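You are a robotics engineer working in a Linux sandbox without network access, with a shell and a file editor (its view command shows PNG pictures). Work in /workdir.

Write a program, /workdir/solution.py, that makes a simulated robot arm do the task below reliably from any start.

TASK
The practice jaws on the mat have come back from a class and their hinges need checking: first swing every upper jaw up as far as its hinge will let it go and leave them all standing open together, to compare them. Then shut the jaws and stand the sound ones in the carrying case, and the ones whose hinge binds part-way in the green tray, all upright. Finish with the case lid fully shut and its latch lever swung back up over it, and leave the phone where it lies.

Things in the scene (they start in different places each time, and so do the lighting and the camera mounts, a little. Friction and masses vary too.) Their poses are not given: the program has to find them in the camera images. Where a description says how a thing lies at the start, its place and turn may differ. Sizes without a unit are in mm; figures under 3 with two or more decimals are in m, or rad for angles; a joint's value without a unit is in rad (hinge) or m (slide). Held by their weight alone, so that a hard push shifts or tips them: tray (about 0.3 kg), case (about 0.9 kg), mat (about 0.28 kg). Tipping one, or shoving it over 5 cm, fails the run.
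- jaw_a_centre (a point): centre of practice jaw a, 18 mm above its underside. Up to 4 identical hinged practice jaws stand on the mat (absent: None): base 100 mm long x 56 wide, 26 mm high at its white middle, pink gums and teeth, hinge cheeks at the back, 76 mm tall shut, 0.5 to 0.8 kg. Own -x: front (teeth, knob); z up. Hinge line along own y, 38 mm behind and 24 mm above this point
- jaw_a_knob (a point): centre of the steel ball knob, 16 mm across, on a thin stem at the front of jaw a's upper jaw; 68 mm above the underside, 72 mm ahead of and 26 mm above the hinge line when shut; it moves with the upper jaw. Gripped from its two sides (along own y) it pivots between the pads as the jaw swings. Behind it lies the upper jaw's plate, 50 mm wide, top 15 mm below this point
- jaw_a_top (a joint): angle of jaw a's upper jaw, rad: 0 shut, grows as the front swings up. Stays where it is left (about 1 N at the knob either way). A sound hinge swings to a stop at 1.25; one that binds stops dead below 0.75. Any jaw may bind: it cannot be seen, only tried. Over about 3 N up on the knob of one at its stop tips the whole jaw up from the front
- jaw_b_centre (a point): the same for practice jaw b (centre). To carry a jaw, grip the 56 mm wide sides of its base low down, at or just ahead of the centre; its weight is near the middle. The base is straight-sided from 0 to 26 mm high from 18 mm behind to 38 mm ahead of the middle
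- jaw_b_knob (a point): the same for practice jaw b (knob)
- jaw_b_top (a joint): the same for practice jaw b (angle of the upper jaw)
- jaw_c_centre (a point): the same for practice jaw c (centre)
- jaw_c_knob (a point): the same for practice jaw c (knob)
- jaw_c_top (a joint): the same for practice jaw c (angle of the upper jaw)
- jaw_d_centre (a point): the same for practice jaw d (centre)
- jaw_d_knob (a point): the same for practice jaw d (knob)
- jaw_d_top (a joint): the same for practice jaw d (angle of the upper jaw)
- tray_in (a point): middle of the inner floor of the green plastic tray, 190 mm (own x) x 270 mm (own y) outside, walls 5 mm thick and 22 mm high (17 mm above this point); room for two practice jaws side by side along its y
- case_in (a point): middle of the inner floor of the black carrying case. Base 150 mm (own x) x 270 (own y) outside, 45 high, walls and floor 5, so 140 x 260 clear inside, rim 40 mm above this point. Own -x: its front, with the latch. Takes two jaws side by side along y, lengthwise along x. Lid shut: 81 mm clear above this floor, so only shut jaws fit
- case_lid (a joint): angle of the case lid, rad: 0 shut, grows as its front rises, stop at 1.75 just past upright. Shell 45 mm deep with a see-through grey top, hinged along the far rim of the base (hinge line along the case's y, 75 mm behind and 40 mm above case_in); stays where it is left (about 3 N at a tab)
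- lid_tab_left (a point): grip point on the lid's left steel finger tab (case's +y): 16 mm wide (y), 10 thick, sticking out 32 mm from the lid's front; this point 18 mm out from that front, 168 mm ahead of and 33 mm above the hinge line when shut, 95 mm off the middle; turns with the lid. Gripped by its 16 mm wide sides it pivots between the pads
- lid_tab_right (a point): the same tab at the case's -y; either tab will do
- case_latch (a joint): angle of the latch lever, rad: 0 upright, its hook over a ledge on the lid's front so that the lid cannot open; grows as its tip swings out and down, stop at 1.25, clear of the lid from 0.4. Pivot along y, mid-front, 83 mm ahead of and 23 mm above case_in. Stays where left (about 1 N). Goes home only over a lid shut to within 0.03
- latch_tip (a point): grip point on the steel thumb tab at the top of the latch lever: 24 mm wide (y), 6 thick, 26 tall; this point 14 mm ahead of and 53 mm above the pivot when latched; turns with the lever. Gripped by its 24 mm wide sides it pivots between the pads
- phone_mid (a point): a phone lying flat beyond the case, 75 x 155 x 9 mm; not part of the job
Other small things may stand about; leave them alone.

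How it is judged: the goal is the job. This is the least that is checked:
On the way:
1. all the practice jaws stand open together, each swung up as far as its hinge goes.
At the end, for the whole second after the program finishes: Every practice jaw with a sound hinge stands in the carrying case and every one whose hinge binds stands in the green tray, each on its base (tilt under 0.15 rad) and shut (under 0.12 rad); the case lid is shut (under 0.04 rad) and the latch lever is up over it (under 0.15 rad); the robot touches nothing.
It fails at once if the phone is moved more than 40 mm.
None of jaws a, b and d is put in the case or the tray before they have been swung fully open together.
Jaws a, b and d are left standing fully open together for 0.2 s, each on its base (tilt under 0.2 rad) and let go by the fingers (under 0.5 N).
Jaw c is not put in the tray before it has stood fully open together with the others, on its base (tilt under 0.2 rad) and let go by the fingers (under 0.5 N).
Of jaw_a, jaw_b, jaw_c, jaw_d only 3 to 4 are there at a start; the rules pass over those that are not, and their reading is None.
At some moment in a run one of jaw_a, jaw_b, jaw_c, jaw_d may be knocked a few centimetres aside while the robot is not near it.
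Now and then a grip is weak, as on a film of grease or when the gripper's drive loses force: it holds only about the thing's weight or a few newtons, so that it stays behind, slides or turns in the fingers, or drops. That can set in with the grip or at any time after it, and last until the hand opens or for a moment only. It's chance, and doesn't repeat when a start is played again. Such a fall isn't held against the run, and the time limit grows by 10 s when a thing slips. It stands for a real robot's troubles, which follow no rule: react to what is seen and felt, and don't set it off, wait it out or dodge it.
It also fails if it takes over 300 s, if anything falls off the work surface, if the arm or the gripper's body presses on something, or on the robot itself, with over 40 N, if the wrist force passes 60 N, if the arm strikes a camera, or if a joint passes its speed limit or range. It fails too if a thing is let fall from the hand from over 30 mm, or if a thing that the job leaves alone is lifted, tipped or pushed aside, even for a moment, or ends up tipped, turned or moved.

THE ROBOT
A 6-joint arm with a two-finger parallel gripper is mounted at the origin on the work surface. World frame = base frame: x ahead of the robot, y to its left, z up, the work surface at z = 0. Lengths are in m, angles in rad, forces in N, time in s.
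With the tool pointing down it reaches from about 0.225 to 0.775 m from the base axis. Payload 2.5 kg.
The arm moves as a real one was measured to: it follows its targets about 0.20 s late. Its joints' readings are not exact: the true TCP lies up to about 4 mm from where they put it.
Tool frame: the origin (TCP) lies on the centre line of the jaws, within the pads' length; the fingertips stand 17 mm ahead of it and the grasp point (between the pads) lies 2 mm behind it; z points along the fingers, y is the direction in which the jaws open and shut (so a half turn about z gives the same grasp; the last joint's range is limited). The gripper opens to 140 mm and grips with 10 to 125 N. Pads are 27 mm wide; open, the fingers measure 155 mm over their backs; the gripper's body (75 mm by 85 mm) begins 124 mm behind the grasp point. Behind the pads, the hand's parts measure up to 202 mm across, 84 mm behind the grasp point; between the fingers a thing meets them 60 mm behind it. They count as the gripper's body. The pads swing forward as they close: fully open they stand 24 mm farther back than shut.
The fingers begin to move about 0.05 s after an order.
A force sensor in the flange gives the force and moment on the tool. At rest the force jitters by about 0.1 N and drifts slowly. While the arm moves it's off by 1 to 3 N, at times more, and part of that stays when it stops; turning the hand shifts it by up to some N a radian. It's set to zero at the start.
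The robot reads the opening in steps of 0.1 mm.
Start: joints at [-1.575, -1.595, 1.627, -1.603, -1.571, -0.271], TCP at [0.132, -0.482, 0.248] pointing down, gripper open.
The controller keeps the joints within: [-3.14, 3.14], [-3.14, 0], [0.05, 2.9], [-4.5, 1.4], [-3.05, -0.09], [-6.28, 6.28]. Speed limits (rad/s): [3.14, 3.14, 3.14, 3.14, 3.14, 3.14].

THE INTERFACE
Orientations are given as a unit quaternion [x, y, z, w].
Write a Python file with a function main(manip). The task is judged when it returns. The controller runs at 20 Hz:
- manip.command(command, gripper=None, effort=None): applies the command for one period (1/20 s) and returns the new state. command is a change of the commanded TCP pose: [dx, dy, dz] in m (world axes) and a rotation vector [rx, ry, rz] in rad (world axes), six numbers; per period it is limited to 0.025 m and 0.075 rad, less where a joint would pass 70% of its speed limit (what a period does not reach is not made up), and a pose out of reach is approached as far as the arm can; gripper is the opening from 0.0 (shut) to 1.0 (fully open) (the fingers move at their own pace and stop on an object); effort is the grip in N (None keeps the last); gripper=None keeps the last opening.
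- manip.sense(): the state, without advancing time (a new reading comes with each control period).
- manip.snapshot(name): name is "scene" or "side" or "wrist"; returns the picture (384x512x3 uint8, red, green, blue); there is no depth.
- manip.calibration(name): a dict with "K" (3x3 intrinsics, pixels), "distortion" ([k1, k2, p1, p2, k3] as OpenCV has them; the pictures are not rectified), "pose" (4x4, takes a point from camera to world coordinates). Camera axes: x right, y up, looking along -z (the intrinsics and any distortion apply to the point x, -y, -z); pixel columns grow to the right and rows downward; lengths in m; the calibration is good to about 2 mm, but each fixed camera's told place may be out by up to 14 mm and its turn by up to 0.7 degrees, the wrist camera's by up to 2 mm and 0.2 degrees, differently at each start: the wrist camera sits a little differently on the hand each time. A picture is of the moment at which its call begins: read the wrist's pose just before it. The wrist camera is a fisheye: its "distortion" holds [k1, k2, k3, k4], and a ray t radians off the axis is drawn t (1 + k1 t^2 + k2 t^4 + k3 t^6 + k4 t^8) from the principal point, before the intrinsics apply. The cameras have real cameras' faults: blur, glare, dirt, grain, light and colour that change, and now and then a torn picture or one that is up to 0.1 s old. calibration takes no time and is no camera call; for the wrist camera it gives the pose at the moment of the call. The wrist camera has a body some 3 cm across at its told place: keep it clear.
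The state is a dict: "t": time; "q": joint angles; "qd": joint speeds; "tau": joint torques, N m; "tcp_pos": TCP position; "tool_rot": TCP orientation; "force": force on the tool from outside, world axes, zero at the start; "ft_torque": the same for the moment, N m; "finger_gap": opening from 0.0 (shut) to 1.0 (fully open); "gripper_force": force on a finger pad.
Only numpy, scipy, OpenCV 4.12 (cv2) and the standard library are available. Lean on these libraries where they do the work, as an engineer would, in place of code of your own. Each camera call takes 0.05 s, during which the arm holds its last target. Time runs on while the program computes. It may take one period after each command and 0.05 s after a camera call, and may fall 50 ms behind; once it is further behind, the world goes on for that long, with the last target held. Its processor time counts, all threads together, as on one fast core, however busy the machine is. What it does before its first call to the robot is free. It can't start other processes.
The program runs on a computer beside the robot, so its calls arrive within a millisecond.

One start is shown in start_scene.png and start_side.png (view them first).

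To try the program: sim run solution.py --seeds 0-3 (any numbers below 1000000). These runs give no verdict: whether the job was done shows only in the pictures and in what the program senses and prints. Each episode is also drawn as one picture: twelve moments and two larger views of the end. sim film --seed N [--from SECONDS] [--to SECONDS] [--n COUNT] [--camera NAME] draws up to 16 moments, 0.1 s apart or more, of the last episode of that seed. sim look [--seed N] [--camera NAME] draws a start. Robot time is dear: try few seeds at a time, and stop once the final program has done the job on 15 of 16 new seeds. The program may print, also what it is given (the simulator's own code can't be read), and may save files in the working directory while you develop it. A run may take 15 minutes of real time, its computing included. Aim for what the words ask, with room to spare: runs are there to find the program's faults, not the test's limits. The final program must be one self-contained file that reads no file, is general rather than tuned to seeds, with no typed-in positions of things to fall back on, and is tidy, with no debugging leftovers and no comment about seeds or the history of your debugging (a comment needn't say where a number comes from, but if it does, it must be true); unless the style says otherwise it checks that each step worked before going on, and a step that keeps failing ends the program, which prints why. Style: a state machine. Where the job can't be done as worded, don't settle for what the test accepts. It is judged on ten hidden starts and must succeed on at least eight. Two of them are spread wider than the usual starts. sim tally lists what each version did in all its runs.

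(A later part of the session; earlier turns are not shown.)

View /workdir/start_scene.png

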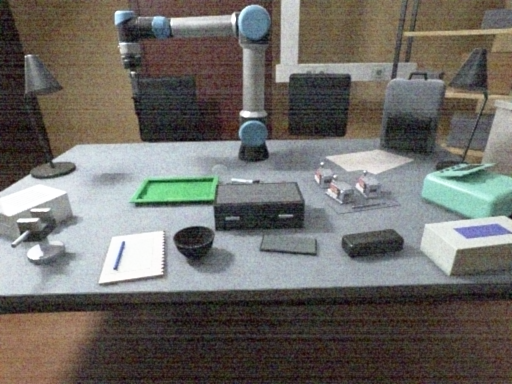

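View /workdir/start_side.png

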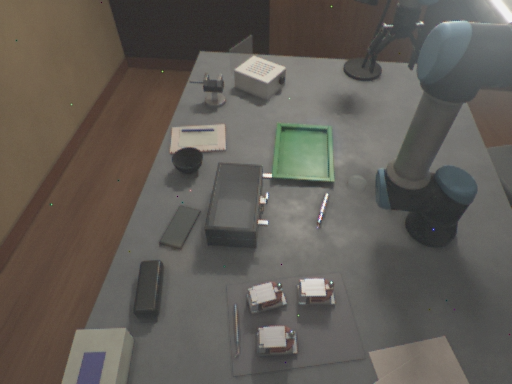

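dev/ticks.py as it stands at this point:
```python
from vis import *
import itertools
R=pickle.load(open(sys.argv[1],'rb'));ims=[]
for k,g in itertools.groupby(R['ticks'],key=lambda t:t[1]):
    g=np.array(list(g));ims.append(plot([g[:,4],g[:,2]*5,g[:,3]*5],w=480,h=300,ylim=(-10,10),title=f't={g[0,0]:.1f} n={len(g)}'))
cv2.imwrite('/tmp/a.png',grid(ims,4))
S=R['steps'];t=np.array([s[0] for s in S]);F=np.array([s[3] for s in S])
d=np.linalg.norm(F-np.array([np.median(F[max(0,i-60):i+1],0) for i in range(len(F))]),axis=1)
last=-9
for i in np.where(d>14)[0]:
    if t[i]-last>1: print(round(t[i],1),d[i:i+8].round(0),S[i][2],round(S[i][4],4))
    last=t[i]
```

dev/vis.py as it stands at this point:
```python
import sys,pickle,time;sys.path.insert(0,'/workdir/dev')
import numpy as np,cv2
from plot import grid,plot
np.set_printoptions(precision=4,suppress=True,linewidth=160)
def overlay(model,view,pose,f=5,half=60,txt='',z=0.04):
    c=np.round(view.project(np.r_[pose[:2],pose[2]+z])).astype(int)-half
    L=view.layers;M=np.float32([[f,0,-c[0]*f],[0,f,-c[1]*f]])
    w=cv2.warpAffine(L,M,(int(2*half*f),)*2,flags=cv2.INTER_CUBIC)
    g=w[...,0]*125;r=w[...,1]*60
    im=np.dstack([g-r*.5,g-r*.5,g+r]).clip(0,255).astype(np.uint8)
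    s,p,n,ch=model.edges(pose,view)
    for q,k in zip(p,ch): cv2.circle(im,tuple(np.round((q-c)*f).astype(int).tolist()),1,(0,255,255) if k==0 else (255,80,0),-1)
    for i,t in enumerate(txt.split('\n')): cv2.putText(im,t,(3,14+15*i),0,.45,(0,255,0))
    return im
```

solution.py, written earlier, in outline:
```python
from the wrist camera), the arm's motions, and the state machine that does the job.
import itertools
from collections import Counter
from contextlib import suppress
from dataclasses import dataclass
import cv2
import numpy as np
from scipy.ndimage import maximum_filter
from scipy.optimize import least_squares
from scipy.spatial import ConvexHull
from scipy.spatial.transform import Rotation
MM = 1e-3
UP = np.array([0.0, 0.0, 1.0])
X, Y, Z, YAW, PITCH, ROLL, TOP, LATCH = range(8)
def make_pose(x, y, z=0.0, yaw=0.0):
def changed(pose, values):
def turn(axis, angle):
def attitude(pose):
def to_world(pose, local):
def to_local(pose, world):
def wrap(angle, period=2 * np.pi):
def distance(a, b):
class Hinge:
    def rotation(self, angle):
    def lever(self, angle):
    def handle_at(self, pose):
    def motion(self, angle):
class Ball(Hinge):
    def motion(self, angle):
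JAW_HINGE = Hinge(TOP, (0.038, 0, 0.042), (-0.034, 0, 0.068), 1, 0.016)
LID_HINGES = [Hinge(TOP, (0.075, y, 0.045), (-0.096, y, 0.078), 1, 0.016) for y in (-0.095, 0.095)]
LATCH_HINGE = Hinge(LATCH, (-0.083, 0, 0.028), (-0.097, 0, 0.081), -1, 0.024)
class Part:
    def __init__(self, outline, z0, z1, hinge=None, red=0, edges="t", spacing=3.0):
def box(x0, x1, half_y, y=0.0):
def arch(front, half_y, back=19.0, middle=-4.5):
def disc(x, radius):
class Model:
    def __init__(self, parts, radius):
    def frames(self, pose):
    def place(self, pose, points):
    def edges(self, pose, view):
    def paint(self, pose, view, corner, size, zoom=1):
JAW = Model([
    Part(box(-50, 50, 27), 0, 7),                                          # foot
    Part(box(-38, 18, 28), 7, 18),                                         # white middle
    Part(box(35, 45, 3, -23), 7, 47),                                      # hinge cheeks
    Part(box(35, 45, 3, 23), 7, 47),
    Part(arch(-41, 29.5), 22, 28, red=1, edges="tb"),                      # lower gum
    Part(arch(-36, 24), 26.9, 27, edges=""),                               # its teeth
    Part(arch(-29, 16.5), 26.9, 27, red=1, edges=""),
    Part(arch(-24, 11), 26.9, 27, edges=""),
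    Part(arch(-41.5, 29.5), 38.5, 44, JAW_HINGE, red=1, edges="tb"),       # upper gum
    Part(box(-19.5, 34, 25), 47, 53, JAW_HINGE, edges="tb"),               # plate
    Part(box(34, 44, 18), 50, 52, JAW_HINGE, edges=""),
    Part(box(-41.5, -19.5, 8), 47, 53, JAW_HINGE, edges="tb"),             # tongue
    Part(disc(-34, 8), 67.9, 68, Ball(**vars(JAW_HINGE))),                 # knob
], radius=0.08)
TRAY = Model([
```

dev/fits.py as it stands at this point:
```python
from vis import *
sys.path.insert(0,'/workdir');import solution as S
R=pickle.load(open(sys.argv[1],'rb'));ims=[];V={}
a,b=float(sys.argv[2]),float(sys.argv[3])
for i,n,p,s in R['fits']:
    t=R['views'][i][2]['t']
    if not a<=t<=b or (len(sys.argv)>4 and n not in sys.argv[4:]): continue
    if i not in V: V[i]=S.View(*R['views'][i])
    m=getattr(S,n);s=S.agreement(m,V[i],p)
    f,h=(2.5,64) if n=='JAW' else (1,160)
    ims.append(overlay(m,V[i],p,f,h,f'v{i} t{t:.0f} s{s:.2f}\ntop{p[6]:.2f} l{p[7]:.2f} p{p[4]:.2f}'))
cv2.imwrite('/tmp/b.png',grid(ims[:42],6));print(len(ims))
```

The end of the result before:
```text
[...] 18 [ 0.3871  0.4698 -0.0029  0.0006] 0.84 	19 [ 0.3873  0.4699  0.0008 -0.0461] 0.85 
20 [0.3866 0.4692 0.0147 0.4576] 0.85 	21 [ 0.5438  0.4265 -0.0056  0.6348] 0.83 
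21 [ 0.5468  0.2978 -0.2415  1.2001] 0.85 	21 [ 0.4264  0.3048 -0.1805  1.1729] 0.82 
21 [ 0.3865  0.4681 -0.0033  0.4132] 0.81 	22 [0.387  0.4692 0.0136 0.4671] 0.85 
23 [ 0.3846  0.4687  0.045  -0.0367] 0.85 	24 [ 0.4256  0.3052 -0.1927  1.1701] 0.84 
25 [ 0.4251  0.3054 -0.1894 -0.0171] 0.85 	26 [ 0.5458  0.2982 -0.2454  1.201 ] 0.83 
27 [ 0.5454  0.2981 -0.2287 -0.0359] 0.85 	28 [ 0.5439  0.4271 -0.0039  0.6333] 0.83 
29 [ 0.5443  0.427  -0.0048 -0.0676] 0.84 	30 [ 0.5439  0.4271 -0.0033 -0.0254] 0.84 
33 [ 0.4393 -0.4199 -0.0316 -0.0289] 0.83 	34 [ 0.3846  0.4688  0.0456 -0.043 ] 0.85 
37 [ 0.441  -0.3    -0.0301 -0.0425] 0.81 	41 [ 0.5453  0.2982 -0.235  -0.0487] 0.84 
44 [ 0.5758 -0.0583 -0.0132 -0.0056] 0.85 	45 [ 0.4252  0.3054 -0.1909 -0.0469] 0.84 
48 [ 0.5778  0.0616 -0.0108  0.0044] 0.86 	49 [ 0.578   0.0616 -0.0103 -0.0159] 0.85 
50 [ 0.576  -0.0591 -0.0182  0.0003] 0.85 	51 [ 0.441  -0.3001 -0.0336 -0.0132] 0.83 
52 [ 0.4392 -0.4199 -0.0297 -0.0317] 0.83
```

```bash
cd /workdir; time sim run dev/rec.py --seeds 11-13
```

```text
seed 11: ran (204.17 s, 6.12 s of it while the program computed)
  peaks (forces smoothed over 0.04 s; joint_speed as a share of its limit): {'wrist_N': 22.67, 'joint_speed': 0.5}
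  printed:
      11.7 s  found the case, the tray and 4 jaws
      21.8 s  jaw 1 stops at 0.63 rad: for the tray
      32.4 s  jaw 2 stops at 1.24 rad: for the case
      42.3 s  jaw 3 stops at 0.43 rad: for the tray
      53.1 s  jaw 4 stops at 1.24 rad: for the case
      54.5 s  all the jaws stand open together
      86.1 s  all the jaws are shut
     101.9 s  jaw 3 stands in the tray
     120.0 s  jaw 1 stands in the tray
     138.3 s  the case is open
     154.6 s  jaw 4 stands in the case
     168.9 s  jaw 2 stands in the case
     196.7 s  latch: the latch did not go home
     202.6 s  the case is shut and latched
     202.6 s  done
    /workdir/data/r_875a0a.pkl
seed 12: ran (194.27 s, 5.32 s of it while the program computed)
  peaks (forces smoothed over 0.04 s; joint_speed as a share of its limit): {'wrist_N': 27.44, 'joint_speed': 0.5}
  printed:
      10.3 s  found the case, the tray and 4 jaws
      20.2 s  jaw 1 stops at 0.42 rad: for the tray
      30.6 s  jaw 2 stops at 1.24 rad: for the case
      41.0 s  jaw 3 stops at 1.24 rad: for the case
      51.4 s  jaw 4 stops at 0.61 rad: for the tray
      52.8 s  all the jaws stand open together
      84.2 s  all the jaws are shut
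      98.5 s  jaw 1 stands in the tray
     115.3 s  jaw 4 stands in the tray
     132.7 s  the case is open
     150.8 s  jaw 2 stands in the case
     166.4 s  jaw 3 stands in the case
     192.7 s  the case is shut and latched
     192.7 s  done
    /workdir/data/r_89ced4.pkl
seed 13: ran (158.17 s, 4.52 s of it while the program computed)
  peaks (forces smoothed over 0.04 s; joint_speed as a share of its limit): {'wrist_N': 24.14, 'joint_speed': 0.5}
  printed:
      10.0 s  found the case, the tray and 3 jaws
      19.6 s  jaw 1 stops at 0.43 rad: for the tray
      29.2 s  jaw 2 stops at 0.64 rad: for the tray
      39.6 s  jaw 3 stops at 1.24 rad: for the case
      41.0 s  all the jaws stand open together
      64.6 s  all the jaws are shut
      79.6 s  jaw 2 stands in the tray
      96.0 s  jaw 1 stands in the tray
     113.5 s  the case is open
     130.7 s  jaw 3 stands in the case
     156.6 s  the case is shut and latched
     156.6 s  done
    /workdir/data/r_947474.pkl
seed 11 drawn, picture: /workdir/pics/film_12_11.png
seed 12 drawn, picture: /workdir/pics/film_12_12.png
seed 13 drawn, picture: /workdir/pics/film_12_13.png
3 run

real	4m21.976s
user	0m0.028s
sys	0m0.005s
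```

```bash
cd /workdir; python3 dev/ticks.py data/r_875a0a.pkl; cat > dev/case.py <<'E'
from vis import *
sys.path.insert(0,'/workdir');import solution as S
ims=[]
for f in sys.argv[1:]:
  R=pickle.load(open(f,'rb'))
  for i,n,p,s in R['fits']:
    if n in('CASE','LID_TOP') and s:
        v=S.View(*R['views'][i]);print(i,n,round(R['views'][i][2]['t']),p[[0,1,3,6,7]],round(s,2))
        if n=='CASE' and p[6]<.5:
            q=p.copy();c=np.round(v.project(S.to_world(p,[-.095,0.03,.08]))).astype(int)-[80,40];k=4
            w=cv2.warpAffine(v.layers,np.float32([[k,0,-c[0]*k],[0,k,-c[1]*k]]),(640,300),flags=cv2.INTER_CUBIC)
            im=cv2.cvtColor((w[...,0]*110).clip(0,255).astype(np.uint8),cv2.COLOR_GRAY2BGR)
            for a in S.CASE.edges(p,v)[1]: cv2.circle(im,tuple(np.round((a-c)*k).astype(int).tolist()),1,(0,255,255),-1)
            cv2.putText(im,f'{i} {p[7]:.2f}',(3,15),0,.5,(0,255,0));ims.append(im)
cv2.imwrite('/tmp/b.png',grid(ims,3))
E
python3 dev/case.py data/r_875a0a.pkl data/r_89ced4.pkl data/r_947474.pkl
```

View /tmp/a.png

View /tmp/b.png

View /workdir/pics/film_12_12.png

```text
61.3 [16. 16.  9.  4.  1.  1.  1.  1.] [ 0.3109 -0.3734  0.0757] 0.0143
68.5 [15. 11.  6.  4.  1.  1.  0.  0.] [ 0.3989 -0.2426  0.0787] 0.0142
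99.9 [16. 11.  5.  1.  1.  2.  4.  5.] [0.4503 0.4695 0.0249] 0.0548
152.6 [17. 25. 17.  4.  0.  0.  1.  5.] [0.5615 0.01   0.0253] 0.0548
182.1 [15.  6.  5.  5.  5.  5.  4.  4.] [0.6836 0.0497 0.2211] 0.0179
194.7 [16. 22. 18.  9.  7.  3.  2.  2.] [ 0.4756 -0.0547  0.0892] 0.0231
1 LID_TOP 6 [ 0.5662 -0.05    0.0346  0.      0.    ] 0.72
30 CASE 123 [ 0.5674 -0.0507  0.035  -0.0679  0.0269] 0.77
31 CASE 130 [ 0.5673 -0.0506  0.0355 -0.0589  0.7262] 0.77
32 CASE 138 [ 0.5682 -0.0499  0.0383  1.6357  0.7362] 0.76
45 CASE 179 [ 0.5682 -0.0496  0.0398  1.6373  0.8004] 0.77
46 CASE 189 [ 0.5684 -0.0499  0.0461 -0.0629  0.7337] 0.78
47 CASE 197 [ 0.5683 -0.0499  0.0467 -0.0558  0.1006] 0.77
48 CASE 203 [ 0.5683 -0.0499  0.047  -0.0568  0.0223] 0.78
1 LID_TOP 5 [ 0.5113 -0.142  -0.0815  0.      0.    ] 0.78
30 CASE 117 [ 0.5107 -0.141  -0.0767 -0.0159  0.0102] 0.76
31 CASE 124 [ 0.5104 -0.1411 -0.0764 -0.025   1.1654] 0.79
32 CASE 133 [ 0.51   -0.14   -0.0674  1.6611  1.0866] 0.78
45 CASE 175 [ 0.5102 -0.1401 -0.0655  1.6558  1.1897] 0.78
46 CASE 185 [ 0.5103 -0.1411 -0.0693 -0.0148  1.2501] 0.78
47 CASE 193 [ 0.5122 -0.1414 -0.0666 -0.0207 -0.0017] 0.79
1 LID_TOP 5 [ 0.5808 -0.0396 -0.0848  0.      0.    ] 0.75
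25 CASE 98 [ 0.582  -0.0399 -0.0807 -0.028   0.0067] 0.76
26 CASE 105 [ 0.5818 -0.0397 -0.0818 -0.0252  0.7381] 0.74
27 CASE 114 [ 0.5828 -0.04   -0.0826  1.6516  0.722 ] 0.77
36 CASE 139 [ 0.5828 -0.0406 -0.0874  1.6451  0.7994] 0.77
37 CASE 149 [ 0.5819 -0.0394 -0.0837 -0.0248  0.7344] 0.75
38 CASE 157 [ 0.5833 -0.0394 -0.0846 -0.0221  0.0685] 0.74
```

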